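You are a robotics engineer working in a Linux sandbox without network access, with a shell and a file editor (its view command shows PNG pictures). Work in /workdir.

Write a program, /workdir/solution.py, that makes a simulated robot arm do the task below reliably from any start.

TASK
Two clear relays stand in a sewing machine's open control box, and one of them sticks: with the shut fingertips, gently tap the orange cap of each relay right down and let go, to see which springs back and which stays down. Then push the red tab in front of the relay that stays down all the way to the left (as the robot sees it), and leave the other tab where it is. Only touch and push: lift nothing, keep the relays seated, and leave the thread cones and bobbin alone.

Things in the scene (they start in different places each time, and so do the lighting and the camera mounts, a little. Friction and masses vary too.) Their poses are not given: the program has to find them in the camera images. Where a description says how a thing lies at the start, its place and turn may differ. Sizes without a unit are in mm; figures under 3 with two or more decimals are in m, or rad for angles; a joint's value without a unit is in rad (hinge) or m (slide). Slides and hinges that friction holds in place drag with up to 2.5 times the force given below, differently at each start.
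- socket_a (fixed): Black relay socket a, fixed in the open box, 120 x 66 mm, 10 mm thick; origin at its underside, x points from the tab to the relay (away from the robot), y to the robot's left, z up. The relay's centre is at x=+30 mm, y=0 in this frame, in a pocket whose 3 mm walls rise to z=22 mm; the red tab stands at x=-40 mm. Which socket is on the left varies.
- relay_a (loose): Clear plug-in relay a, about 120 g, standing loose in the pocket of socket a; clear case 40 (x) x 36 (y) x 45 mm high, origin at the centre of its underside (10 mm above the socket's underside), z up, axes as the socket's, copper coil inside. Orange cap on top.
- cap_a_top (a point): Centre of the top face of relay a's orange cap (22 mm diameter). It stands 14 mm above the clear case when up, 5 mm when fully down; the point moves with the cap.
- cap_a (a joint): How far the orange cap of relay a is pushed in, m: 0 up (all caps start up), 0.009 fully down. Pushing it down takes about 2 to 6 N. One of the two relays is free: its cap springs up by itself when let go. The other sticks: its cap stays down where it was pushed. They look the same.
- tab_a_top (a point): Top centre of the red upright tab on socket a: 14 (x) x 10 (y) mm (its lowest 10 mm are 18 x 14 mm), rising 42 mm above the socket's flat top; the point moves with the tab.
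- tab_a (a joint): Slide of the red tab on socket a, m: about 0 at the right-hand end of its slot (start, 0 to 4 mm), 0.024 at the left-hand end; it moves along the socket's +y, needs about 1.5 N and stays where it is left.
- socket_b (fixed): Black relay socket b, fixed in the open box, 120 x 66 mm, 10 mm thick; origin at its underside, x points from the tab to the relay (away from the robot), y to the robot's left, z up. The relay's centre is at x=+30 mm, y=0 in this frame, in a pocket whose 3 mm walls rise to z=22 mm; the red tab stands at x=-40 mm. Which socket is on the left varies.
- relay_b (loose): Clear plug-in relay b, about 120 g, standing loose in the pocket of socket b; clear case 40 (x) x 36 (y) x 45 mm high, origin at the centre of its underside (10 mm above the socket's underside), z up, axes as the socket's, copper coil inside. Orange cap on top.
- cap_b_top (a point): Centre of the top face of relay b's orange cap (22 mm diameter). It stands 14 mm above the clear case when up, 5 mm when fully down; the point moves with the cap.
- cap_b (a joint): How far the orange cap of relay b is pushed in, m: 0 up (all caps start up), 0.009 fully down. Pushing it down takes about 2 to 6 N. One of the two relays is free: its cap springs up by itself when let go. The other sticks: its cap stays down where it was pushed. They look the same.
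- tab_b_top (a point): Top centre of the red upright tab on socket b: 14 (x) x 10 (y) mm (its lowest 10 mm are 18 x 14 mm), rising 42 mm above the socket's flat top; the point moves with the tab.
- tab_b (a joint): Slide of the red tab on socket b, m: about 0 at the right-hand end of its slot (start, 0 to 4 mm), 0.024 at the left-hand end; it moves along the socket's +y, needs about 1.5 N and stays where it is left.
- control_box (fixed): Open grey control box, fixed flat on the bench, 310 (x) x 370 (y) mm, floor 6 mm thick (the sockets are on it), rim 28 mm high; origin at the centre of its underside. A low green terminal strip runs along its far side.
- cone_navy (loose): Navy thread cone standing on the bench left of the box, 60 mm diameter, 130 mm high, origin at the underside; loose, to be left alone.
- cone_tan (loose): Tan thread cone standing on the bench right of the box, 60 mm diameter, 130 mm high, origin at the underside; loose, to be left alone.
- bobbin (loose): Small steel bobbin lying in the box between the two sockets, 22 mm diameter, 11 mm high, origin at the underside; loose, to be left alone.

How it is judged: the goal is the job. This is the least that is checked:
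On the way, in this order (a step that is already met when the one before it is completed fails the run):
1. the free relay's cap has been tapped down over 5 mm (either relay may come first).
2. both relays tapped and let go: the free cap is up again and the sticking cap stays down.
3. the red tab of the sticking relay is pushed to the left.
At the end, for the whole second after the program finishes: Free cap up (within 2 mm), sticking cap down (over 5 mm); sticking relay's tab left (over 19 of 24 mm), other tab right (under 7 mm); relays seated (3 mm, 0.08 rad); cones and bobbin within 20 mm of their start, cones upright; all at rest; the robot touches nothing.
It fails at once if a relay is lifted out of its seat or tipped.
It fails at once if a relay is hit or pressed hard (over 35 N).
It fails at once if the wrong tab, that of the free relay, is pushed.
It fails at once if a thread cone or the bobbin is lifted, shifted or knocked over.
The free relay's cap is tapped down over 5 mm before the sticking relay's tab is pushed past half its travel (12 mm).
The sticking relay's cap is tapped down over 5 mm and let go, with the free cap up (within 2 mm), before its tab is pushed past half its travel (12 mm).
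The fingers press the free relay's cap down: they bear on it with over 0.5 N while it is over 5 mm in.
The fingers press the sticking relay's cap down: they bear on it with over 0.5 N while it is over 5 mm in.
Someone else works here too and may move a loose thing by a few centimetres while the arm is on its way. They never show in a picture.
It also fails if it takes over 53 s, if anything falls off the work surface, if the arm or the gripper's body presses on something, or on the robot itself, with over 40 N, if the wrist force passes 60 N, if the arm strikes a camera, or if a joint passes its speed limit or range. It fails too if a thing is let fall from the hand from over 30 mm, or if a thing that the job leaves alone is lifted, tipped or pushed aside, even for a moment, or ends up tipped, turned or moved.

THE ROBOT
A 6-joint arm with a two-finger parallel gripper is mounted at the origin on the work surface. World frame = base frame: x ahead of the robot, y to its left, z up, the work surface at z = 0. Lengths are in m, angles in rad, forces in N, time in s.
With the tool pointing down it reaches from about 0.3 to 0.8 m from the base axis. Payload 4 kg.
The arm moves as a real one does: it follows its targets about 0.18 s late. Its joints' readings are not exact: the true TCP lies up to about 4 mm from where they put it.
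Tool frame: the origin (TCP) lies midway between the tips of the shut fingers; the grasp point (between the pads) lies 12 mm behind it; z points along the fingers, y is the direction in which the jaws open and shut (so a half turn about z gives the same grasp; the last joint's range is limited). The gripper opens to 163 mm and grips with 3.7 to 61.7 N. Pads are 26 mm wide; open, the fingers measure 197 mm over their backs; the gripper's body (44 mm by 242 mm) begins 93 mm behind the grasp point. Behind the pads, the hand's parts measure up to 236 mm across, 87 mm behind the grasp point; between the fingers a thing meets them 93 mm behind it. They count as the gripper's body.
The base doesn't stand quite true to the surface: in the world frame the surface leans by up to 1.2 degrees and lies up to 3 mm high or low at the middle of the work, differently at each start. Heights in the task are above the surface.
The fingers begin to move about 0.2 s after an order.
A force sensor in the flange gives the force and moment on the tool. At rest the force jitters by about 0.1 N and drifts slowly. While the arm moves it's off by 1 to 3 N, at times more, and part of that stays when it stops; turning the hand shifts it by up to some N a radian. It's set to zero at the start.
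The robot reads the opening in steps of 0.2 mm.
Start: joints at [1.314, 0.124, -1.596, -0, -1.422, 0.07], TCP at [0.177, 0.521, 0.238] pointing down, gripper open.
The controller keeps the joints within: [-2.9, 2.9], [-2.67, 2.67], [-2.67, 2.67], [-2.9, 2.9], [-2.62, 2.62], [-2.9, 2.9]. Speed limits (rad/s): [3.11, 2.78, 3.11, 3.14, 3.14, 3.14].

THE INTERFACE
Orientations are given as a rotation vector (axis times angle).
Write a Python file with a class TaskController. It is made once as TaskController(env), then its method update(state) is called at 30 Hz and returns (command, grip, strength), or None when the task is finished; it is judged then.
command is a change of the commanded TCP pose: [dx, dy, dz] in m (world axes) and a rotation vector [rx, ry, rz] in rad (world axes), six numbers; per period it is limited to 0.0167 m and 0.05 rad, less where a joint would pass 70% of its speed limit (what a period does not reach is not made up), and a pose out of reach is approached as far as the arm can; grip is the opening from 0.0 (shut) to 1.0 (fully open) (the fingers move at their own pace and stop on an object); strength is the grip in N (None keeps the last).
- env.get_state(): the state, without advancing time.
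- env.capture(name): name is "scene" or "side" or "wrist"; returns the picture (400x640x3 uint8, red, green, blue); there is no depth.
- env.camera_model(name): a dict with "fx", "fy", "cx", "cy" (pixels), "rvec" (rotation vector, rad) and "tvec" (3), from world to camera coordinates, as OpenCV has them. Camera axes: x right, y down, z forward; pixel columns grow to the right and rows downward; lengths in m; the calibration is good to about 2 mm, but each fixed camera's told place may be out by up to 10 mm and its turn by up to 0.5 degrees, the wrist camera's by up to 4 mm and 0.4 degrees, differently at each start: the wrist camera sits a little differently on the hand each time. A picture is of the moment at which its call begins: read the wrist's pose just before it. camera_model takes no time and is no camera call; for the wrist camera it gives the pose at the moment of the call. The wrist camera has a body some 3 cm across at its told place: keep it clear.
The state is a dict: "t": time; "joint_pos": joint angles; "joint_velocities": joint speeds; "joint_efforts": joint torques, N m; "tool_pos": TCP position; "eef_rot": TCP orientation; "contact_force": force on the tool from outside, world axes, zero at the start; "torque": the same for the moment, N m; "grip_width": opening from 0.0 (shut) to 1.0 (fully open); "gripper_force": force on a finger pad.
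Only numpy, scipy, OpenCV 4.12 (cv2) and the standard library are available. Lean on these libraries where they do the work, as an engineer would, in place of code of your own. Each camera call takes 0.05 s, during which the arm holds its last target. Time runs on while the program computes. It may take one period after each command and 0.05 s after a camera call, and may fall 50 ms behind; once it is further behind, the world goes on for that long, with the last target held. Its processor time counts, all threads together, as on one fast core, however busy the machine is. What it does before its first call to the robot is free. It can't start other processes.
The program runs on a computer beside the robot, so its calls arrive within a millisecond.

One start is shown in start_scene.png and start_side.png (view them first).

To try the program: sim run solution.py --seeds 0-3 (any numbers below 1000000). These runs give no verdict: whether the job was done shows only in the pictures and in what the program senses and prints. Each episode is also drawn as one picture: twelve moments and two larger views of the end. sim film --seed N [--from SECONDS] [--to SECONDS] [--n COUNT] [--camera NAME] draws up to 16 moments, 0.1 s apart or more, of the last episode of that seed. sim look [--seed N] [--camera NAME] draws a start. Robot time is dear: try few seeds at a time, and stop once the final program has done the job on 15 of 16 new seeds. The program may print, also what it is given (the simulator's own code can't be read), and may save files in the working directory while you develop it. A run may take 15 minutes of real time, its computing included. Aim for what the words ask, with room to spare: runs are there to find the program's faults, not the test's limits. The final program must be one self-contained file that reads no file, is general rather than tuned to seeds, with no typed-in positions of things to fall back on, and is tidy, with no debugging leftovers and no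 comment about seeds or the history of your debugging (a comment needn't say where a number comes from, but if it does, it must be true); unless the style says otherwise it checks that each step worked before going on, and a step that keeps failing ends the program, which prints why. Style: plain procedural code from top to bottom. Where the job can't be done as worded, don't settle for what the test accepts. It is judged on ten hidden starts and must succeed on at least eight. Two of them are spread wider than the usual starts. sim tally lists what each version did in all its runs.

View /workdir/start_scene.png

View /workdir/start_side.png

```bash
cd /workdir; ls -la; sim --help; sim run --help; sim look --help; sim film --help; nproc
```

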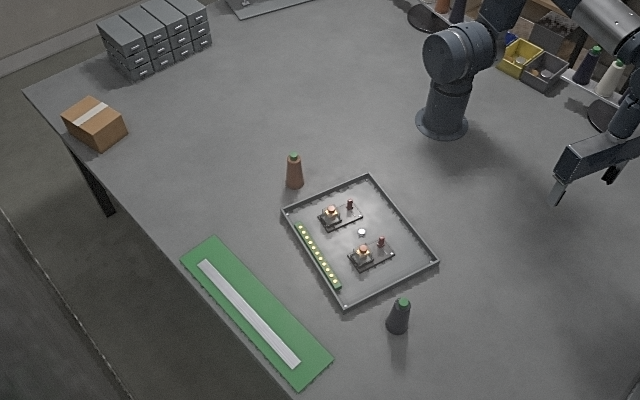

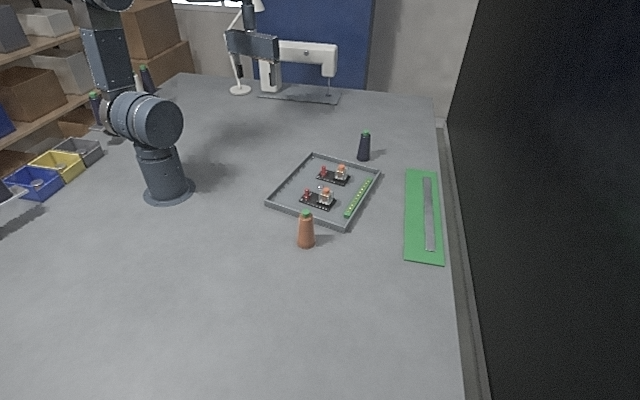

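```text
total 720
drwxr-xr-x  3 agent agent   4096 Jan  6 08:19 .
drwxr-xr-x 23 root  root    4096 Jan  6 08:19 ..
drwxr-xr-x  2 agent agent   4096 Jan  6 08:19 pics
-rw-r--r--  1 agent agent 354731 Jan  1  1970 start_scene.png
-rw-r--r--  1 agent agent 366527 Jan  1  1970 start_side.png
usage: sim [-h] {run,look,film,tally} ...

positional arguments:
  {run,look,film,tally}

options:
  -h, --help            show this help message and exit
usage: sim run [-h] [--seeds SEEDS] [--film] program

positional arguments:
  program

options:
  -h, --help     show this help message and exit
  --seeds SEEDS
  --film
usage: sim look [-h] [--seed SEED] [--camera CAMERA]

options:
  -h, --help       show this help message and exit
  --seed SEED
  --camera CAMERA
usage: sim film [-h] [--seed SEED] [--from START] [--to STOP] [--n N]
                [--camera CAMERA]

options:
  -h, --help       show this help message and exit
  --seed SEED
  --from START
  --to STOP
  --n N
  --camera CAMERA
4
```

```bash
cd /workdir; mkdir -p dev; cat > probe.py <<'E'
import numpy as np, cv2, pickle, time
from scipy.spatial.transform import Rotation as R
class TaskController:
    def __init__(s, env):
        s.env=env; s.g=s.run()
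    def update(s, st):
        s.st=st
        return next(s.g,None)
    def snap(s,n,tag):
        st=s.env.get_state(); m=s.env.camera_model(n); im=s.env.capture(n)
        cv2.imwrite(f'/workdir/dev/{tag}.png',im[...,::-1]); pickle.dump((st,m,im),open(f'/workdir/dev/{tag}.pkl','wb'))
        return st,m
    def run(s):
        print(s.st)
        for n in ['scene','side','wrist']:
            st,m=s.snap(n,'p0_'+n); Rc=R.from_rotvec(m['rvec']); c=-Rc.inv().apply(m['tvec']); print(n,m,c)
        Rt=R.from_rotvec(st['eef_rot']); print('tool',Rt.as_matrix().round(3))
        print('cam in tool',Rt.inv().apply(c-st['tool_pos']),(Rt.inv()*Rc.inv()).as_matrix().round(3))
        for i in range(45): yield np.zeros(6),0.0,20
        s.snap('wrist','p1'); print(s.st)
E
sim run probe.py --seeds 0; ls pics
```

```text
seed 0: ran (3.0 s)
  peaks (forces smoothed over 0.04 s; joint_speed as a share of its limit): {'wrist_N': 0.03, 'joint_speed': 0.0}
  printed:
    {'t': 0.0, 'joint_pos': array([ 1.31427391e+00,  1.24340138e-01, -1.59596598e+00,  5.89095724e-05,
           -1.42179818e+00,  7.02308003e-02]), 'joint_velocities': array([ 7.04888516e-04, -3.21862553e-04, -9.72071715e-04, -7.11219316e-04,
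           -1.28601213e-03, -9.31280999e-05]), 'joint_efforts': array([-1.71030594e-02, -2.91887082e+01,  3.02064813e+01, -8.63538975e-01,
           -2.23440071e-02,  4.57177016e-03]), 'tool_pos': array([0.17652024, 0.52083007, 0.23821452]), 'eef_rot': array([ 2.55295827e+00,  1.83036554e+00, -6.77030448e-04]), 'contact_force': array([0., 0., 0.]), 'torque': array([-7.86272751e-05, -1.10631088e-03,  6.69218957e-04]), 'gripper_force': 0.0, 'grip_width': 0.999755082047514}
    scene {'fx': 507.4714858758016, 'fy': 507.4714858758016, 'cx': 321.72251131428374, 'cy': 200.4387618326945, 'rvec': array([ 1.00220262,  2.58802867, -0.83541654]), 'tvec': array([ 0.4109279 , -0.26683762,  1.77942916])} [1.17807667 0.63600713 1.27045759]
    side {'fx': 345.9206697904296, 'fy': 345.9206697904296, 'cx': 319.1190542616843, 'cy': 199.20252905076526, 'rvec': array([ 2.20701891,  0.17949314, -0.08130162]), 'tvec': array([-0.57693877, -0.00493758,  1.26356407])} [ 0.72586056 -0.91116264  0.75656194]
    wrist {'fx': 369.0177589947637, 'fy': 369.0177589947637, 'cx': 322.6658900057165, 'cy': 199.96998811350494, 'rvec': array([-2.84910346,  0.46697086,  0.06190314]), 'tvec': array([-0.00919539,  0.49780798,  0.55628093])} [0.20807012 0.58731933 0.41122822]
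    tool [[ 0.321  0.947 -0.   ]
     [ 0.947 -0.321 -0.001]
     [-0.001 -0.    -1.   ]]
    cam in tool [ 0.07301975  0.00855787 -0.17307225] [[ 0.002 -0.967 -0.254]
     [ 1.     0.002 -0.001]
     [ 0.001 -0.254  0.967]]
    {'t': 1.65, 'joint_pos': array([ 1.31430119e+00,  1.24366381e-01, -1.59592710e+00,  7.47272857e-05,
           -1.42181509e+00,  7.03398585e-02]), 'joint_velocities': array([-0.00023075,  0.00216361, -0.00052922,  0.0002188 , -0.00140545,
            0.00085753]), 'joint_efforts': array([-2.09659815e-02, -2.92265989e+01,  3.02789853e+01, -8.68380549e-01,
           -2.15332013e-02,  6.08937361e-03]), 'tool_pos': array([0.17650308, 0.52084475, 0.23821886]), 'eef_rot': array([ 2.55304279e+00,  1.83026356e+00, -6.97862934e-04]), 'contact_force': array([-0.00200165,  0.23623667,  0.013332  ]), 'torque': array([ 0.00107874,  0.00501537, -0.00456685]), 'gripper_force': 0.0, 'grip_width': 0.002883908890521675}
seed 0 drawn, picture: /workdir/pics/film_1_0.png
1 run
film_1_0.png
```

View /workdir/dev/p1.png

View /workdir/pics/film_1_0.png

```bash
cd /workdir; for s in 1 2 3 4 5 6; do sim look --seed $s --camera scene;sim look --seed $s --camera side; done; ls pics
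```

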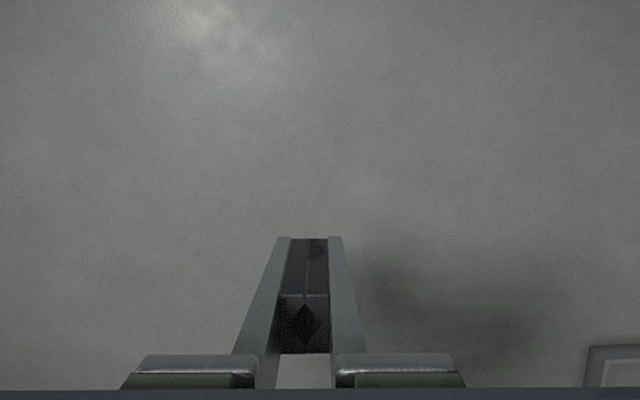

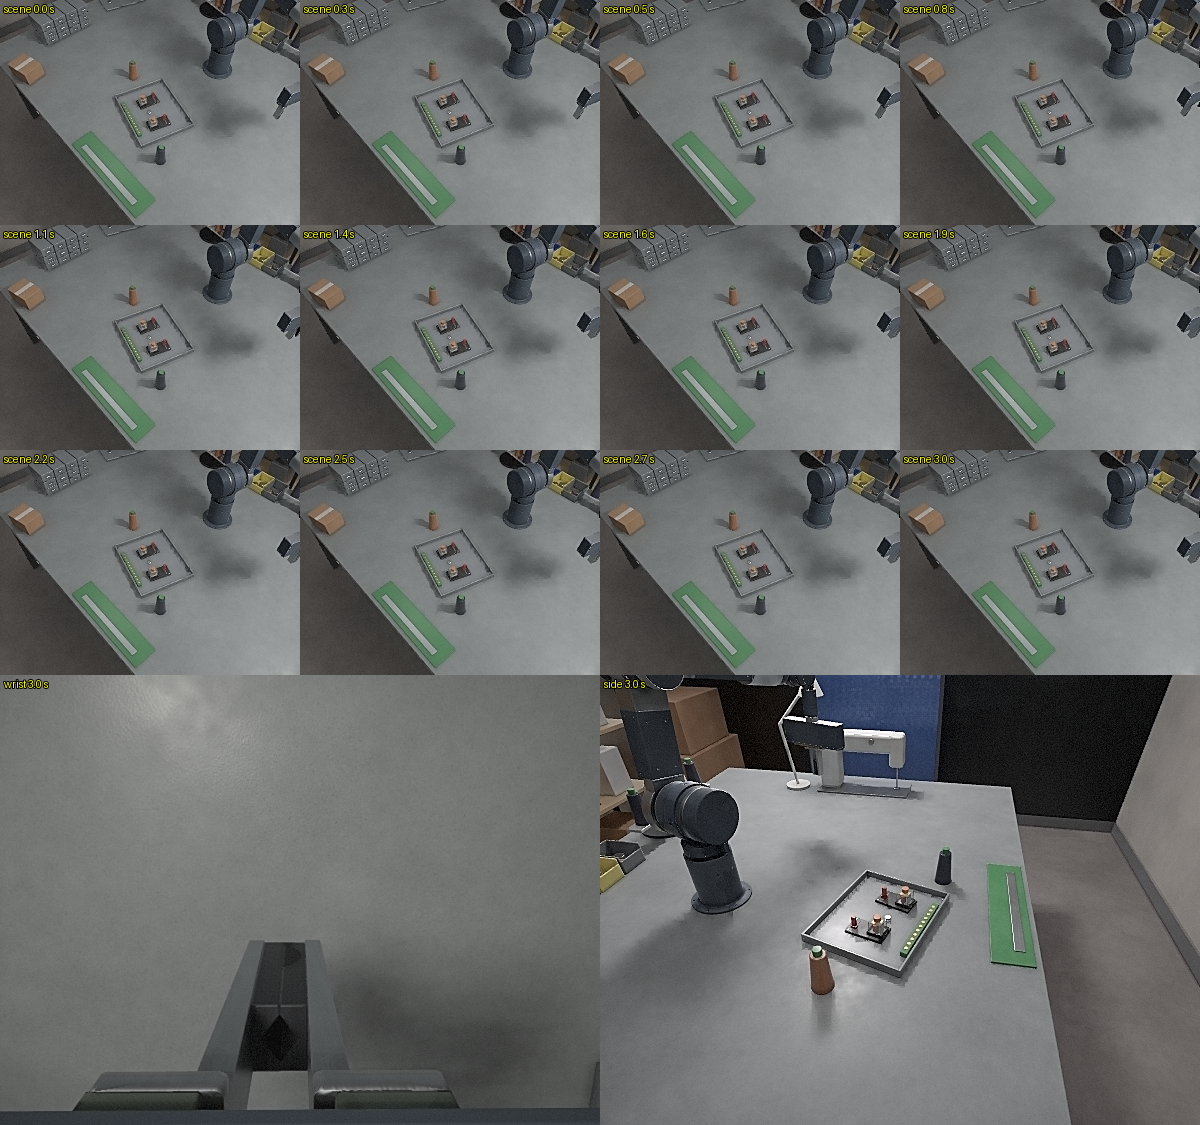

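```text
picture: /workdir/pics/look_1.png
picture: /workdir/pics/look_2.png
picture: /workdir/pics/look_3.png
picture: /workdir/pics/look_4.png
picture: /workdir/pics/look_5.png
picture: /workdir/pics/look_6.png
picture: /workdir/pics/look_7.png
picture: /workdir/pics/look_8.png
picture: /workdir/pics/look_9.png
picture: /workdir/pics/look_10.png
picture: /workdir/pics/look_11.png
picture: /workdir/pics/look_12.png
film_1_0.png
look_1.png
look_10.png
look_11.png
look_12.png
look_2.png
look_3.png
look_4.png
look_5.png
look_6.png
look_7.png
look_8.png
look_9.png
```

```bash
cd /workdir; python3 -c "
import cv2,numpy as np
ims=[cv2.imread(f'pics/look_{i}.png') for i in range(1,13)]
print(ims[0].shape)
ims=[cv2.resize(i,(640,400)) for i in ims]
cv2.imwrite('dev/m.png',np.vstack([np.hstack(ims[0:6:2]),np.hstack(ims[6::2]),np.hstack(ims[1:6:2]),np.hstack(ims[7::2])]))"
```

View /workdir/dev/m.png

```text
(400, 640, 3)
```

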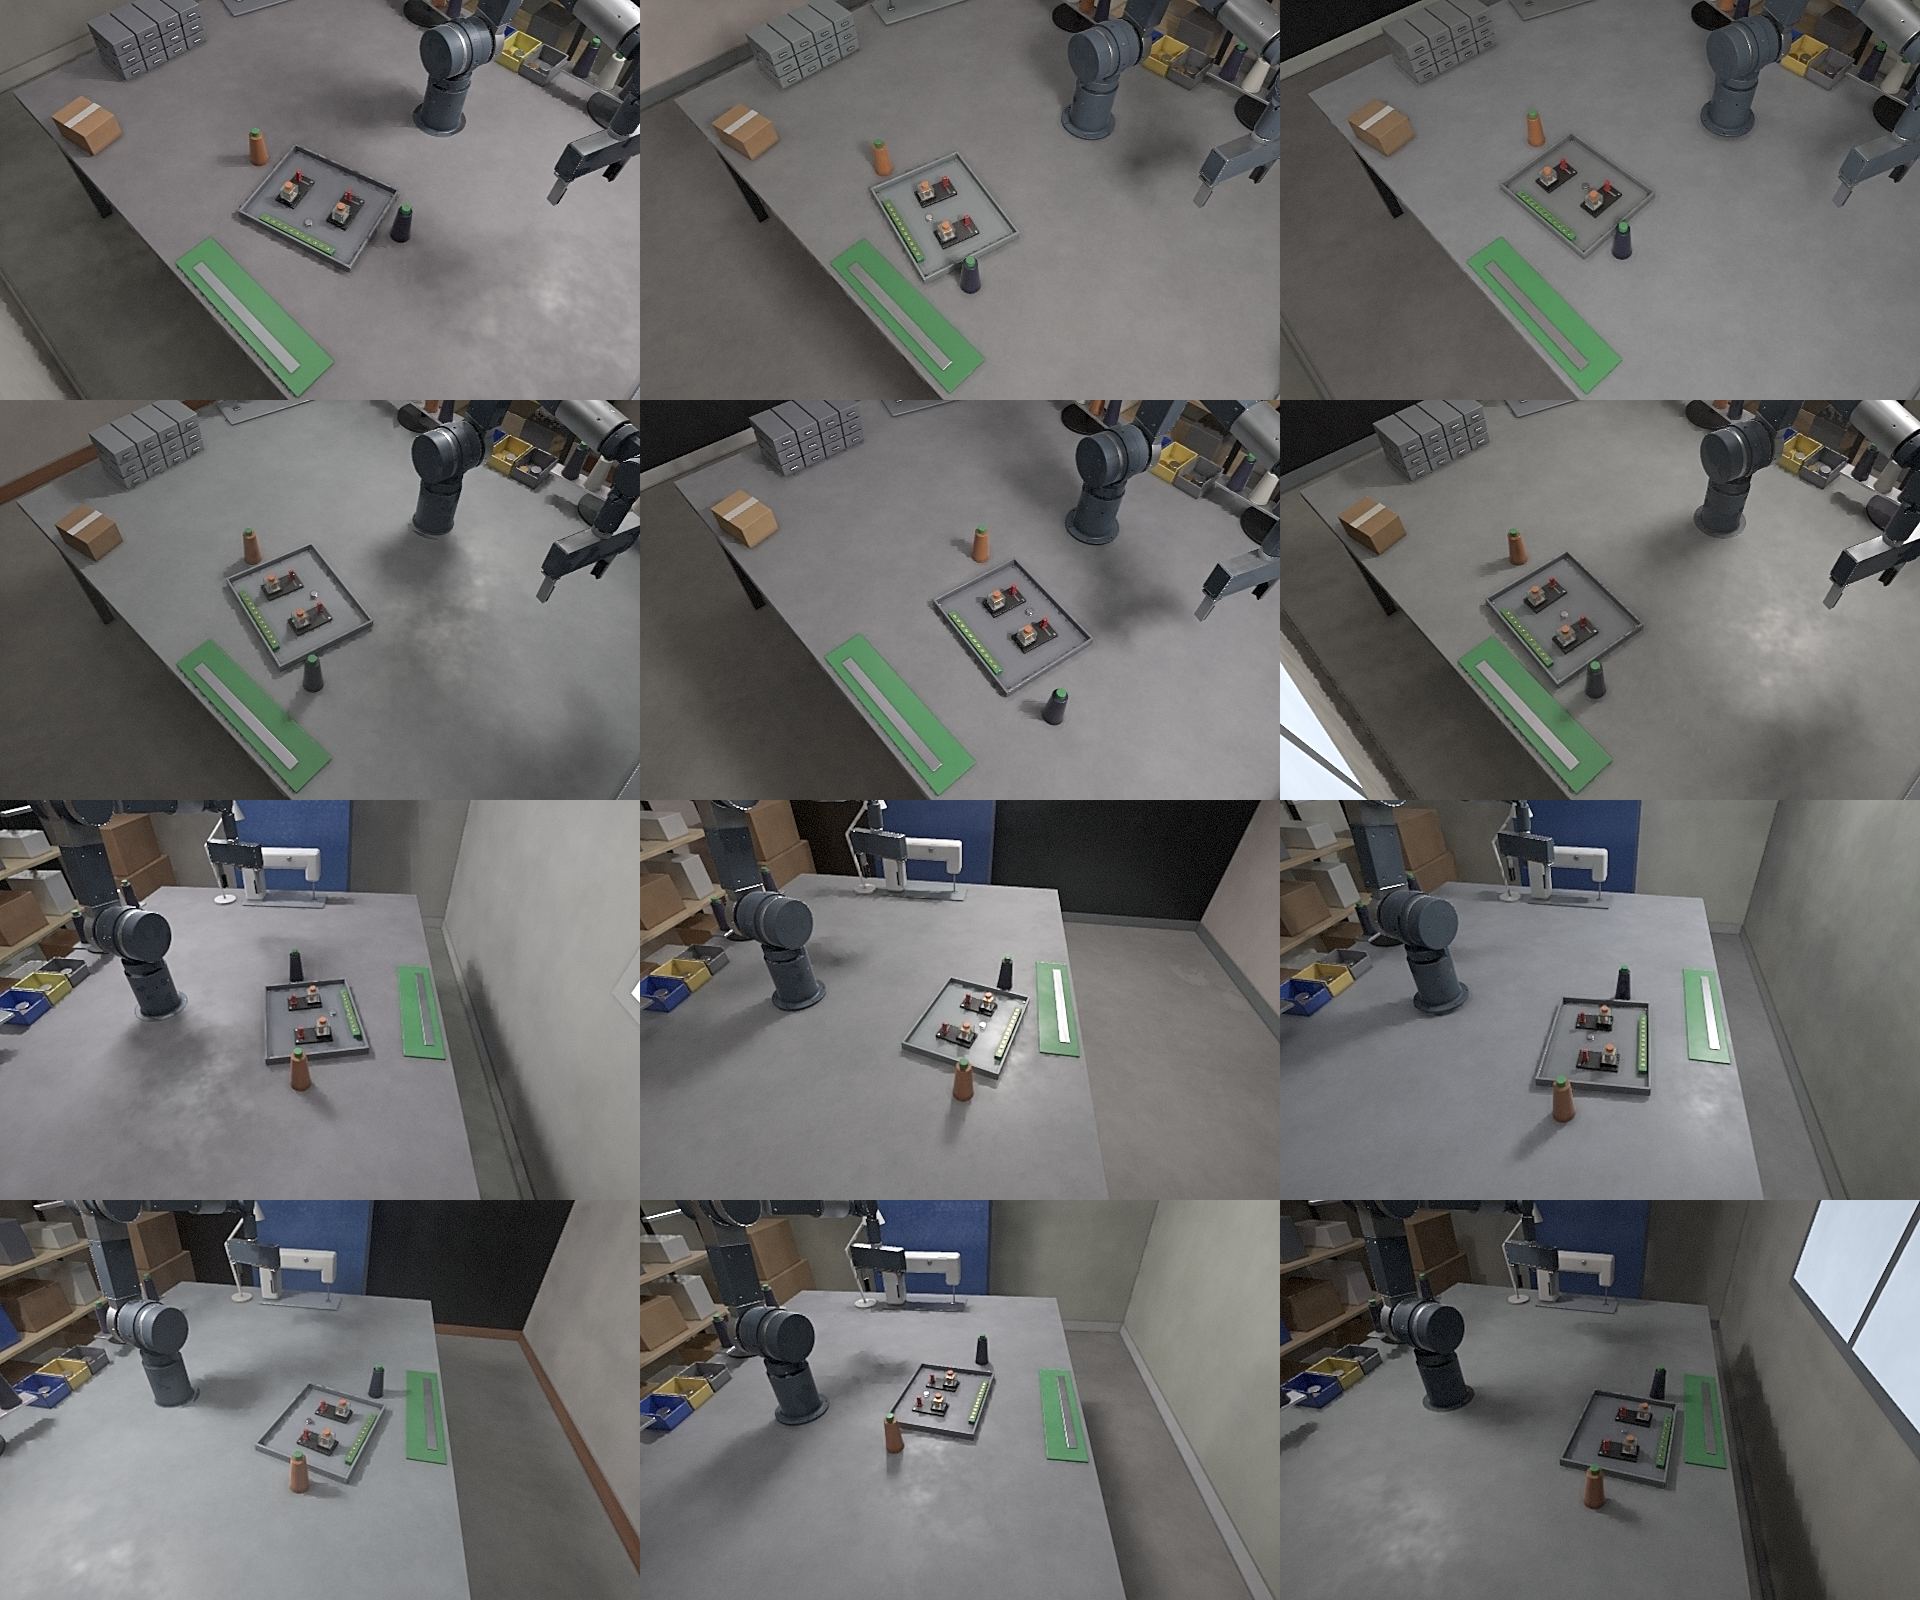

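```bash
cd /workdir; python3 -c "
import cv2,numpy as np
ims=[cv2.imread(f'pics/look_{i}.png') for i in range(1,13,2)]
c=[(318,205),(305,210),(297,190),(298,205),(370,220),(283,215)]
o=[cv2.resize(i[y-50:y+50,x-55:x+55],None,fx=5,fy=5,interpolation=cv2.INTER_NEAREST) for i,(x,y) in zip(ims,c)]
cv2.imwrite('dev/m.png',np.vstack([np.hstack(o[:3]),np.hstack(o[3:])]))
for i,(x,y) in zip(ims,c):
  h=cv2.cvtColor(i[y-50:y+50,x-55:x+55],cv2.COLOR_BGR2HSV); m=(h[...,1]>100)&(h[...,2]>60)
  print(np.bincount((h[...,0][m].astype(int)+10)%180//2)[:18])
"
```

View /workdir/dev/m.png

```text
[ 0  0  0  0 20 43  0  0  0  8 87  1  0  0  0  0  0  0]
[ 0  0  0  0  0 90  1  0  0  0 58 31  1]
[  0   0   0   0   0 109   5   0   0   0 121  31   0   0   0   0   0   0]
[ 0  0  0  0  1 22  0  0  0 30 38  2]
[ 0  0  0  0 17 56  0  0  0 42 25  8  0  0  0  0  0  0]
[ 0  0  0  0  0 39  6  0  0  0 45 14  0  0  0  0  0  0]
```

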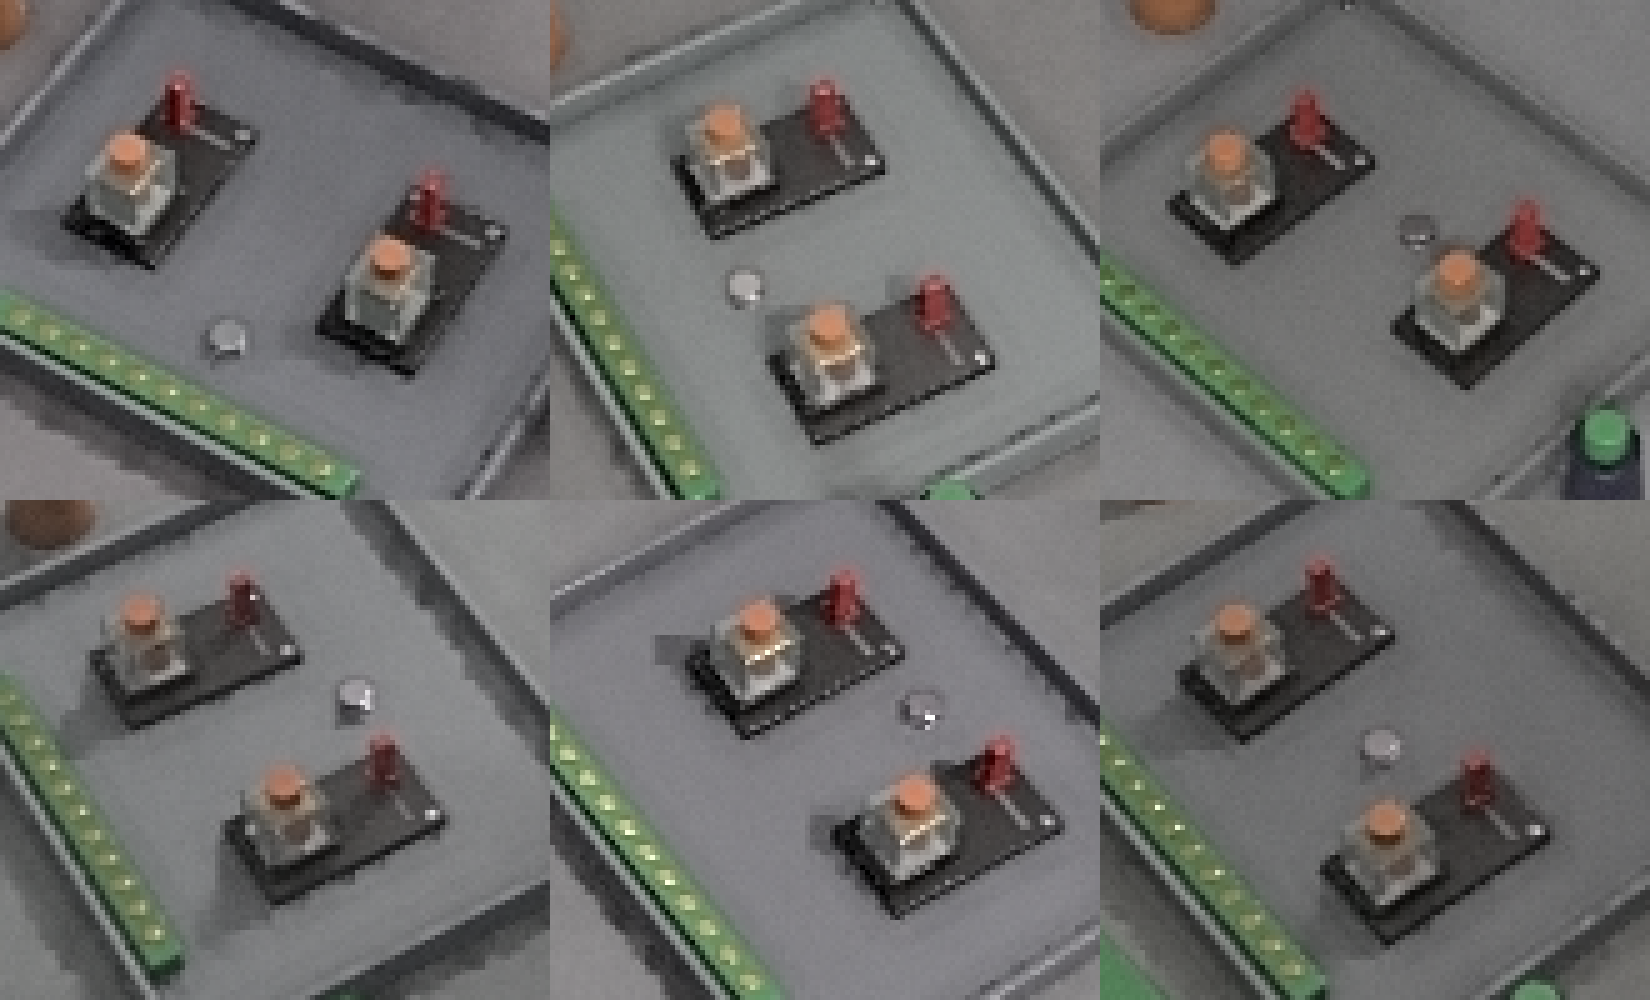

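```bash
cd /workdir; cat > probe.py <<'E'
import numpy as np, cv2, pickle, time
from scipy.spatial.transform import Rotation as R
def bp(m,uv,z):
    Rc=R.from_rotvec(m['rvec']).inv(); c=-Rc.apply(m['tvec'])
    d=Rc.apply([(uv[0]-m['cx'])/m['fx'],(uv[1]-m['cy'])/m['fy'],1]); return c+d*(z-c[2])/d[2]
def blobs(im,lo,hi,s=85):
    h=cv2.cvtColor(im,cv2.COLOR_RGB2HSV); H=(h[...,0].astype(int)+90)%180-90
    k=((H>=lo)&(H<=hi)&(h[...,1]>s)&(h[...,2]>40)).astype(np.uint8)
    n,l,st,c=cv2.connectedComponentsWithStats(k); return [(c[i],st[i,4]) for i in range(1,n) if st[i,4]>8]
def down(y): return R.from_euler('z',y)*R.from_euler('x',np.pi)
class TaskController:
    def __init__(s, env):
        s.env=env; s.g=s.run(); s.log=[]
    def update(s, st):
        s.st=st; s.log.append((st,getattr(s,'p',st['tool_pos']).copy()))
        return next(s.g,None)
    def snap(s,n,tag):
        st=s.env.get_state(); m=s.env.camera_model(n); im=s.env.capture(n)
        cv2.imwrite(f'/workdir/dev/{tag}.png',im[...,::-1]); pickle.dump((st,m,im),open(f'/workdir/dev/{tag}.pkl','wb'))
        return m,im
    def move(s,p,r,T,w=12):
        p0=s.p.copy(); r0=s.r; dr=(r*r0.inv()).as_rotvec(); n=int(T*30); a0=0
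        for i in range(1,n+1):
            u=i/n; a=u*u*(3-2*u); s.p=p0+(p-p0)*a
            yield np.r_[(p-p0)*(a-a0),dr*(a-a0)],0.,30; a0=a
        s.r=r
        for i in range(w): yield np.zeros(6),0.,30
        print('err',(s.st['tool_pos']-p).round(4),(R.from_rotvec(s.st['eef_rot'])*r.inv()).as_rotvec().round(4),s.st['contact_force'].round(2),s.st['joint_pos'].round(2))
    def run(s):
        s.p=s.st['tool_pos'].copy(); s.r=R.from_rotvec(s.st['eef_rot'])
        m,im=s.snap('scene','q_scene')
        tabs=[bp(m,c,.04) for c,a in blobs(im,-6,3)]; caps=[bp(m,c,.07) for c,a in blobs(im,6,16) if a<110]
        prs=[(c,t) for c in caps for t in tabs if .055<np.linalg.norm((c-t)[:2])<.09 and c[0]>.3]
        print(prs)
        mid=np.mean([c+t for c,t in prs],0)/2; d=np.sum([c-t for c,t in prs],0); yaw=np.arctan2(d[1],d[0])-.17
        r=down(yaw); ex=r.apply([1,0,0])
        yield from s.move(np.r_[(mid-.07*ex)[:2],.22],r,2.5); s.snap('wrist','q_a')
        yield from s.move(np.r_[(mid-.07*ex)[:2],.13],r,1); m,im=s.snap('wrist','q_b')
        caps=[bp(m,c,.073) for c,a in sorted(blobs(im,6,16,100),key=lambda b:-b[1])[:2]]; print(caps)
        for k,c in enumerate(caps):
            yield from s.move(np.r_[(c-.075*ex)[:2],.11],r,1); s.snap('wrist',f'q_c{k}')
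            yield from s.move(np.r_[c[:2],.11],r,1); s.snap('wrist',f'q_d{k}')
            yield from s.move(np.r_[c[:2],.086],r,.7)
            f0=s.st['contact_force'].copy()
            while (s.st['contact_force']-f0)[2]<12 and s.p[2]>.055:
                s.p[2]-=.0002; yield np.r_[0,0,-.0002,0,0,0],0.,30
            for i in range(15): yield np.zeros(6),0.,30
            s.snap('wrist',f'q_e{k}')
            for i in range(60):
                s.p[2]+=.0003; yield np.r_[0,0,.0003,0,0,0],0.,30
            yield from s.move(np.r_[c[:2],.11],r,.6)
            yield from s.move(np.r_[(c-.075*ex)[:2],.11],r,1); s.snap('wrist',f'q_f{k}')
        pickle.dump(s.log,open('/workdir/dev/log.pkl','wb'))
E
sim run probe.py --seeds 0; python3 -c "
import cv2,numpy as np,pickle
g=lambda t:cv2.imread(f'dev/q_{t}.png')
cv2.imwrite('dev/m.png',np.vstack([np.hstack([g(t) for t in r]) for r in [['a','b','d0'],['c0','e0','f0'],['c1','e1','f1']]]))
import matplotlib; matplotlib.use('Agg'); import matplotlib.pyplot as P
L=pickle.load(open('dev/log.pkl','rb')); t=[s['t'] for s,p in L]
f,a=P.subplots(2,figsize=(16,10),sharex=True); a[0].plot(t,[s['contact_force'] for s,p in L]); a[1].plot(t,[(s['tool_pos'][2],p[2]) for s,p in L]); a[1].set_ylim(.055,.095); a[0].grid();a[1].grid(); P.savefig('dev/f.png')
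"
```

```text
seed 0: ran (31.08 s)
  peaks (forces smoothed over 0.04 s; joint_speed as a share of its limit): {'wrist_N': 21.91, 'joint_speed': 0.27}
  printed:
    [(array([ 0.52663529, -0.09609694,  0.07      ]), array([ 0.45580991, -0.08914617,  0.04      ])), (array([0.58378273, 0.04863986, 0.07      ]), array([0.51491828, 0.06629536, 0.04      ]))]
    err [-0.0004  0.0007  0.0005] [ 0.0002 -0.001   0.0012] [ 5.49 -8.16 -0.21] [ 0.1  -0.14 -1.89  0.   -1.39  0.44]
    err [0.0005 0.0002 0.0009] [ 0.0002 -0.0016 -0.0002] [ 5.47 -8.34  0.24] [ 0.1  -0.06 -2.    0.   -1.2   0.44]
    [array([0.58889544, 0.04828549, 0.073     ]), array([ 0.53298411, -0.09660124,  0.073     ])]
    err [-0.0003 -0.0003  0.0005] [-0.0003 -0.0008 -0.0004] [ 5.49 -8.75 -0.22] [ 0.21  0.15 -1.83 -0.   -1.16  0.56]
    err [-0.0004  0.0002  0.0004] [-0.0003 -0.0005  0.0003] [ 5.4  -8.25 -0.23] [ 0.15  0.32 -1.62 -0.   -1.19  0.49]
    err [ 0.0002 -0.      0.0005] [-0.0003 -0.0007 -0.    ] [ 5.64 -8.32  0.78] [ 0.15  0.35 -1.64 -0.   -1.15  0.49]
    err [-0.0001  0.      0.0002] [ 0.     -0.0004 -0.0003] [ 5.63 -9.02 -0.25] [ 0.15  0.33 -1.62 -0.   -1.19  0.49]
    err [0.0004 0.     0.0002] [ 0.     -0.0003 -0.0005] [ 6.08 -8.75  0.06] [ 0.21  0.15 -1.83 -0.   -1.16  0.56]
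    err [0.0005 0.0007 0.0005] [-0.0001 -0.0011  0.001 ] [ 5.58 -8.42 -0.04] [-0.07  0.   -1.99 -0.   -1.15  0.27]
    err [-0.0003  0.0002  0.0004] [-0.0001 -0.0008  0.0001] [ 5.02 -8.14  0.06] [-0.11  0.2  -1.78 -0.   -1.17  0.24]
    err [ 0.0001 -0.      0.0005] [-0.0001 -0.0008 -0.0002] [ 5.55 -8.38  0.51] [-0.11  0.23 -1.79 -0.   -1.12  0.24]
    err [-0.0001 -0.0001  0.0001] [-0.0002 -0.0003 -0.0002] [ 5.91 -8.26 -0.43] [-0.11  0.2  -1.78 -0.   -1.17  0.24]
    err [ 0.0004 -0.0001  0.0002] [-0.0003 -0.0004 -0.0002] [ 6.07 -8.4   0.12] [-0.07  0.   -1.99 -0.   -1.15  0.27]
seed 0 drawn, picture: /workdir/pics/film_2_0.png
1 run
Traceback (most recent call last):
  File "<string>", line 5, in <module>
    import matplotlib; matplotlib.use('Agg'); import matplotlib.pyplot as P
    ^^^^^^^^^^^^^^^^^
ModuleNotFoundError: No module named 'matplotlib'
```

View /workdir/dev/m.png

```bash
cd /workdir; python3 -c "
import numpy as np,pickle
L=pickle.load(open('dev/log.pkl','rb'))
for s,p in L[::2]:
  if s['tool_pos'][2]<.082: print('%.2f %.1f %.2f'%(s['t'],p[2]*1e3,s['tool_pos'][2]*1e3),s['contact_force'].round(1),s['torque'].round(2))
"
```

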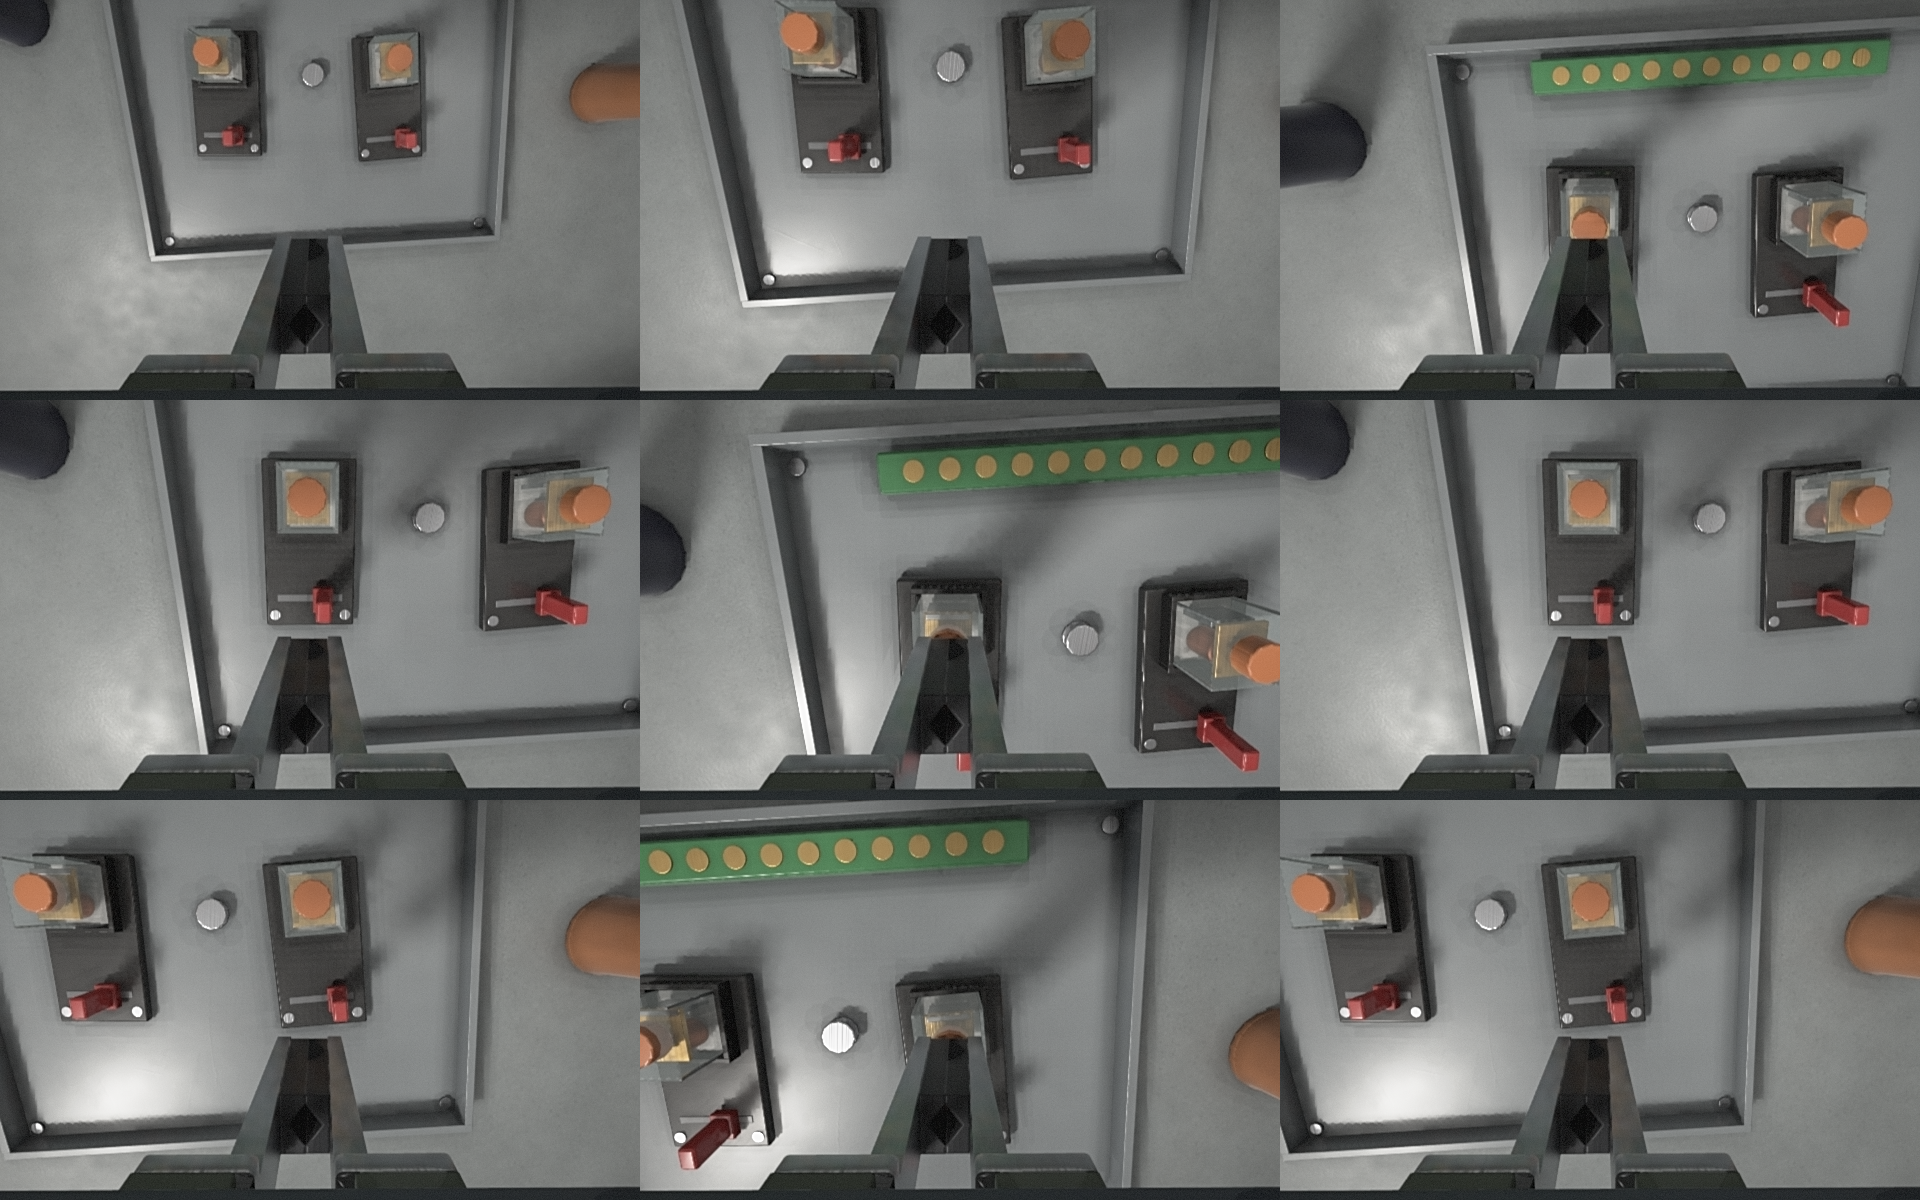

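```text
9.38 80.4 81.68 [ 5.9 -8.3  0.3] [-0.28 -0.2  -0.1 ]
9.45 80.0 81.27 [ 5.7 -8.5  0.3] [-0.27 -0.19 -0.08]
9.52 79.6 80.87 [ 5.6 -8.7  0.1] [-0.28 -0.2  -0.1 ]
9.58 79.2 80.47 [ 5.7 -8.6  0.3] [-0.28 -0.2  -0.09]
9.65 78.8 80.10 [ 5.7 -9.   0.5] [-0.29 -0.19 -0.1 ]
9.72 78.4 79.69 [ 5.5 -8.8  0.2] [-0.28 -0.18 -0.1 ]
9.78 78.0 79.27 [ 5.6 -8.8  0.2] [-0.29 -0.19 -0.09]
9.85 77.6 78.90 [ 5.9 -8.6  0.7] [-0.29 -0.19 -0.1 ]
9.92 77.2 78.47 [ 5.6 -8.6  0.5] [-0.28 -0.19 -0.07]
9.98 76.8 78.09 [ 5.5 -8.6  0.4] [-0.28 -0.2  -0.1 ]
10.05 76.4 77.71 [ 5.5 -8.6  0.3] [-0.29 -0.19 -0.09]
10.12 76.0 77.31 [ 6.1 -8.7  0.5] [-0.28 -0.2  -0.1 ]
10.18 75.6 76.90 [ 5.8 -8.4  0.3] [-0.29 -0.21 -0.09]
10.25 75.2 76.47 [ 5.4 -8.5  0.7] [-0.27 -0.19 -0.1 ]
10.32 74.8 76.19 [ 5.  -8.6  4.4] [-0.2  -0.08 -0.09]
10.38 74.4 76.06 [ 3.8 -8.1  8.2] [-0.11  0.11 -0.09]
10.45 74.0 76.07 [ 3.1 -7.8  9.9] [-0.08  0.3  -0.07]
10.52 73.6 75.97 [ 2.7 -7.9 10.2] [-0.1   0.37 -0.09]
10.58 73.2 75.74 [ 2.5 -8.2 10.3] [-0.12  0.42 -0.07]
10.65 72.8 75.36 [ 2.6 -8.2 10.6] [-0.15  0.45 -0.05]
10.72 72.4 74.93 [ 2.5 -8.2 10.7] [-0.12  0.45 -0.07]
10.78 72.0 74.51 [ 2.2 -8.3 10.4] [-0.1   0.42 -0.07]
10.85 71.6 74.04 [ 2.3 -7.9 10.2] [-0.1   0.43 -0.06]
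10.92 71.2 73.67 [ 2.6 -7.9 10.3] [-0.09  0.43 -0.06]
10.98 70.8 73.27 [ 2.6 -7.8 10.2] [-0.09  0.43 -0.07]
11.05 70.4 72.81 [ 2.6 -7.7 10.2] [-0.07  0.45 -0.06]
11.12 70.0 72.48 [ 2. -8. 10.] [-0.06  0.44 -0.08]
11.18 69.6 72.07 [ 2.2 -7.7  9.8] [-0.04  0.45 -0.06]
11.25 69.2 71.65 [ 2.2 -7.8 10. ] [-0.03  0.46 -0.06]
11.32 68.8 71.25 [ 1.8 -7.9  9.9] [-0.03  0.47 -0.06]
11.38 68.4 70.85 [ 1.8 -7.7 10. ] [-0.02  0.48 -0.06]
11.45 68.0 70.43 [ 1.9 -7.5  9.9] [-0.    0.46 -0.07]
11.52 67.6 70.07 [ 2.1 -7.5 10. ] [-0.02  0.49 -0.06]
11.58 67.2 69.65 [ 2.2 -7.4  9.9] [ 0.01  0.47 -0.06]
11.65 66.8 69.27 [ 2.1 -7.1 10.4] [ 0.04  0.49 -0.07]
11.72 66.4 68.81 [ 2.1 -7.4 10.1] [ 0.04  0.47 -0.06]
11.78 66.0 68.48 [ 2.6 -7.4 10.2] [ 0.04  0.49 -0.07]
11.85 65.6 68.03 [ 2.  -7.4 10.3] [ 0.05  0.49 -0.07]
11.92 65.2 67.63 [ 2.6 -7.3 10.2] [ 0.07  0.49 -0.07]
11.98 64.8 67.25 [ 2.5 -7.1 10.2] [ 0.07  0.5  -0.07]
12.05 64.4 66.95 [ 0.4 -6.4 16.1] [ 0.26  0.79 -0.05]
12.12 64.4 66.94 [ 0.3 -6.1 18.4] [ 0.31  0.9  -0.05]
12.18 64.4 66.93 [-0.7 -6.4 19.8] [ 0.25  1.05 -0.05]
12.25 64.4 66.91 [-0.8 -6.4 20.3] [ 0.25  1.12 -0.05]
12.32 64.4 66.92 [-1.  -6.6 20.5] [ 0.24  1.14 -0.06]
12.38 64.4 66.95 [-1.2 -6.3 20.8] [ 0.23  1.16 -0.05]
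12.45 64.4 66.90 [-1.3 -6.7 20.9] [ 0.23  1.15 -0.04]
12.52 64.4 66.91 [-1.  -6.6 20.5] [ 0.23  1.15 -0.06]
12.63 64.7 66.92 [-1.3 -6.5 21.2] [ 0.23  1.16 -0.04]
12.70 65.3 66.94 [-1.  -6.4 20.8] [ 0.24  1.15 -0.05]
12.77 65.9 66.91 [-1.1 -6.8 20.9] [ 0.22  1.18 -0.04]
12.83 66.5 66.94 [-1.2 -6.6 21. ] [ 0.23  1.16 -0.06]
12.90 67.1 66.90 [-1.1 -6.3 21. ] [ 0.22  1.15 -0.05]
12.97 67.7 66.90 [-1.3 -6.8 21. ] [ 0.22  1.17 -0.07]
13.03 68.3 66.89 [-0.9 -6.5 20.6] [ 0.23  1.11 -0.05]
13.10 68.9 66.88 [ 0.5 -5.8 18.5] [ 0.39  0.82 -0.04]
13.17 69.5 66.94 [ 2.  -5.5 15.3] [ 0.39  0.51 -0.05]
13.23 70.1 67.02 [ 3.8 -6.1  9.1] [ 0.27  0.18 -0.05]
13.30 70.7 67.10 [ 5.4 -6.8  4.5] [ 0.17 -0.12 -0.07]
13.37 71.3 67.24 [ 6.5 -8.   1.1] [-0.21 -0.35 -0.1 ]
13.43 71.9 67.55 [ 5.3 -8.1  0.3] [-0.29 -0.19 -0.1 ]
13.50 72.5 68.33 [ 5.6 -8.2 -0.2] [-0.26 -0.18 -0.08]
13.57 73.1 69.32 [ 5.3 -8.2 -0.2] [-0.28 -0.2  -0.09]
13.63 73.7 70.30 [ 5.6 -8.5 -0.4] [-0.31 -0.19 -0.1 ]
13.70 74.3 71.36 [ 5.8 -8.6 -0.4] [-0.29 -0.2  -0.1 ]
13.77 74.9 72.55 [ 5.7 -8.4  0. ] [-0.3  -0.19 -0.1 ]
13.83 75.5 73.57 [ 5.3 -8.6 -0.3] [-0.29 -0.19 -0.09]
13.90 76.1 74.50 [ 5.4 -8.4 -0. ] [-0.29 -0.18 -0.09]
13.97 76.7 75.19 [ 5.1 -8.4  0. ] [-0.29 -0.18 -0.08]
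14.03 77.3 75.83 [ 5.3 -8.  -0.1] [-0.28 -0.19 -0.1 ]
14.10 77.9 76.48 [ 5.3 -8.1  0.2] [-0.28 -0.2  -0.1 ]
14.17 78.5 77.12 [ 5.5 -8.  -0.1] [-0.28 -0.19 -0.09]
14.23 79.1 77.80 [ 5.4 -8.4 -0.1] [-0.28 -0.17 -0.08]
14.30 79.7 78.40 [ 5.7 -8.2 -0.2] [-0.3  -0.17 -0.08]
14.37 80.3 79.06 [ 5.4 -8.3 -0.2] [-0.29 -0.19 -0.08]
14.43 80.9 79.66 [ 5.7 -8.8 -0.9] [-0.29 -0.18 -0.09]
14.50 81.5 80.32 [ 5.7 -8.2 -0.2] [-0.28 -0.19 -0.11]
14.57 82.1 80.87 [ 5.7 -8.7 -0.1] [-0.29 -0.19 -0.09]
14.63 82.6 81.45 [ 5.6 -8.9 -0.6] [-0.3  -0.18 -0.08]
21.98 80.4 81.65 [ 5.6 -8.2  0.5] [-0.28 -0.2  -0.07]
22.05 80.0 81.25 [ 5.6 -8.3  0.6] [-0.27 -0.19 -0.1 ]
22.12 79.6 80.85 [ 5.9 -8.5  0.4] [-0.27 -0.19 -0.09]
22.18 79.2 80.48 [ 5.7 -8.2  0.2] [-0.28 -0.2  -0.1 ]
22.25 78.8 80.04 [ 5.4 -8.4  0.2] [-0.28 -0.2  -0.08]
22.32 78.4 79.66 [ 5.7 -8.   0.5] [-0.27 -0.2  -0.08]
22.38 78.0 79.26 [ 5.8 -8.2  0.4] [-0.27 -0.19 -0.08]
22.45 77.6 78.89 [ 5.8 -8.1  0.5] [-0.28 -0.19 -0.1 ]
22.52 77.2 78.45 [ 5.7 -7.8  0.6] [-0.26 -0.2  -0.09]
22.58 76.8 78.06 [ 5.8 -8.2  0.3] [-0.28 -0.19 -0.1 ]
22.65 76.4 77.68 [ 5.6 -8.5  0.5] [-0.27 -0.21 -0.09]
22.72 76.0 77.28 [ 5.8 -8.5  0.4] [-0.28 -0.2  -0.09]
22.78 75.6 76.85 [ 5.9 -8.4  0. ] [-0.28 -0.2  -0.1 ]
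22.85 75.2 76.50 [ 6.  -8.   0.2] [-0.27 -0.2  -0.07]
22.92 74.8 76.06 [ 5.8 -8.2  0.5] [-0.27 -0.19 -0.09]
22.98 74.4 75.70 [ 5.6 -8.4  0.3] [-0.27 -0.2  -0.1 ]
23.05 74.0 75.25 [ 5.4 -8.5  0.8] [-0.28 -0.2  -0.08]
23.12 73.6 74.89 [ 5.8 -8.5  0.4] [-0.28 -0.2  -0.08]
23.18 73.2 74.50 [ 5.1 -8.3  2.4] [-0.23 -0.13 -0.1 ]
23.25 72.8 74.25 [ 5.  -8.1  2.5] [-0.21 -0.07 -0.08]
23.32 72.4 73.89 [ 4.9 -7.9  2.7] [-0.21 -0.05 -0.08]
23.38 72.0 73.47 [ 4.9 -8.   2.7] [-0.18 -0.04 -0.08]
23.45 71.6 73.01 [ 4.7 -7.9  3.1] [-0.16 -0.06 -0.07]
23.52 71.2 72.59 [ 4.7 -7.4  3.2] [-0.15 -0.06 -0.08]
23.58 70.8 72.20 [ 5.3 -7.7  3.2] [-0.12 -0.05 -0.08]
23.65 70.4 71.78 [ 4.7 -8.2  3.5] [-0.11 -0.06 -0.07]
23.72 70.0 71.33 [ 4.6 -7.6  4. ] [-0.1  -0.03 -0.08]
23.78 69.6 70.96 [ 5.1 -7.6  4.2] [-0.08 -0.04 -0.08]
23.85 69.2 70.56 [ 4.9 -7.4  4. ] [-0.07 -0.02 -0.07]
23.92 68.8 70.15 [ 4.7 -7.7  4.1] [-0.04 -0.02 -0.08]
23.98 68.4 69.73 [ 4.6 -7.5  4.5] [-0.03 -0.01 -0.09]
24.05 68.0 69.35 [ 4.8 -7.1  4.2] [-0.   -0.02 -0.08]
24.12 67.6 68.95 [ 4.8 -6.9  4.8] [-0.    0.01 -0.09]
24.18 67.2 68.53 [ 4.6 -7.1  4.9] [ 0.03 -0.01 -0.08]
24.25 66.8 68.12 [ 5.  -6.9  5.3] [ 0.06  0.01 -0.08]
24.32 66.4 67.78 [ 4.6 -6.9  5.3] [ 0.08 -0.01 -0.08]
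24.38 66.0 67.35 [ 4.5 -7.2  5.4] [ 0.08  0.03 -0.07]
24.45 65.6 66.95 [ 4.5 -7.1  5.7] [ 0.11  0.03 -0.08]
24.52 65.2 66.57 [ 4.2 -6.8  6.1] [ 0.12  0.01 -0.08]
24.58 64.8 66.21 [ 4.5 -6.5  6.3] [ 0.16  0.03 -0.07]
24.65 64.4 65.81 [ 3.9 -6.3  6.5] [ 0.18  0.07 -0.08]
24.72 64.0 65.42 [ 3.4 -6.1  8.4] [ 0.26  0.16 -0.07]
24.78 63.6 65.33 [ 2.3 -5.5 14.3] [ 0.34  0.37 -0.07]
24.85 63.6 65.21 [ 1.4 -5.4 16.7] [ 0.35  0.58 -0.04]
24.92 63.6 65.24 [ 0.7 -5.2 18.7] [ 0.38  0.74 -0.08]
24.98 63.6 65.19 [ 0.5 -5.2 19.7] [ 0.38  0.8  -0.07]
25.05 63.6 65.23 [ 0.5 -5.3 19.8] [ 0.39  0.85 -0.09]
25.12 63.6 65.22 [ 0.  -5.6 19.9] [ 0.36  0.84 -0.07]
25.18 63.6 65.21 [ 0.1 -5.3 19.9] [ 0.4   0.87 -0.07]
25.25 63.6 65.21 [ 0.2 -5.4 19.8] [ 0.38  0.86 -0.07]
25.37 63.9 65.22 [-0.  -5.2 19.8] [ 0.38  0.88 -0.08]
25.43 64.5 65.20 [ 0.1 -5.2 20.1] [ 0.37  0.86 -0.06]
25.50 65.1 65.20 [ 0.  -5.  19.8] [ 0.38  0.87 -0.09]
25.57 65.7 65.18 [ 0.2 -5.4 19.5] [ 0.38  0.88 -0.06]
25.63 66.3 65.20 [ 0.1 -5.4 20. ] [ 0.38  0.86 -0.08]
25.70 66.9 65.22 [ 0.  -5.3 20. ] [ 0.38  0.86 -0.07]
25.77 67.5 65.21 [ 1.1 -5.3 19.5] [ 0.39  0.67 -0.07]
25.83 68.1 65.27 [ 2.9 -5.6 17.3] [ 0.37  0.31 -0.06]
25.90 68.7 65.37 [ 4.4 -5.6 11.3] [ 0.27 -0.02 -0.05]
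25.97 69.3 65.53 [ 5.7 -6.5  6.6] [ 0.17 -0.33 -0.07]
26.03 69.9 65.74 [ 7.2 -6.8  6.5] [ 0.12 -0.57 -0.08]
26.10 70.5 66.09 [ 7.6 -7.5  6.4] [-0.04 -0.67 -0.09]
26.17 71.1 66.53 [ 7.7 -8.2  5.7] [-0.18 -0.69 -0.1 ]
26.23 71.7 67.02 [ 7.8 -8.7  5.3] [-0.24 -0.68 -0.1 ]
26.30 72.3 67.41 [ 7.9 -8.4  4.6] [-0.25 -0.66 -0.1 ]
26.37 72.9 67.77 [ 7.7 -8.9  4.8] [-0.25 -0.65 -0.11]
26.43 73.5 68.25 [ 7.6 -8.8  4.3] [-0.27 -0.62 -0.09]
26.50 74.1 69.33 [ 7.4 -8.4  4.2] [-0.26 -0.65 -0.1 ]
26.57 74.7 70.79 [ 6.1 -8.3  3.3] [-0.19 -0.3  -0.08]
26.63 75.3 72.19 [ 4.8 -7.8  2.3] [-0.18 -0.04 -0.07]
26.70 75.9 73.25 [ 4.5 -7.9  2. ] [-0.23  0.02 -0.07]
26.77 76.5 74.15 [ 4.8 -8.7  1.5] [-0.26  0.01 -0.09]
26.83 77.1 74.99 [ 5.3 -8.5 -0.3] [-0.28 -0.19 -0.09]
26.90 77.7 75.72 [ 5.4 -8.8 -0.4] [-0.29 -0.19 -0.11]
26.97 78.3 76.42 [ 5.4 -8.4 -0.3] [-0.28 -0.18 -0.09]
27.03 78.9 77.22 [ 5.7 -8.6  0.1] [-0.27 -0.18 -0.09]
27.10 79.5 77.98 [ 6.1 -8.3 -0.5] [-0.29 -0.2  -0.1 ]
27.17 80.1 78.73 [ 5.6 -8.5 -0.5] [-0.29 -0.18 -0.11]
27.23 80.7 79.37 [ 5.7 -8.1 -0.7] [-0.27 -0.19 -0.1 ]
27.30 81.3 79.97 [ 6.1 -8.4 -0.8] [-0.29 -0.2  -0.11]
27.37 81.9 80.66 [ 5.9 -8.4 -0.7] [-0.29 -0.2  -0.1 ]
27.43 83.7 81.26 [ 6.  -8.3 -0.2] [-0.29 -0.21 -0.08]
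27.50 87.0 81.98 [ 5.9 -8.  -0.3] [-0.27 -0.19 -0.1 ]
```

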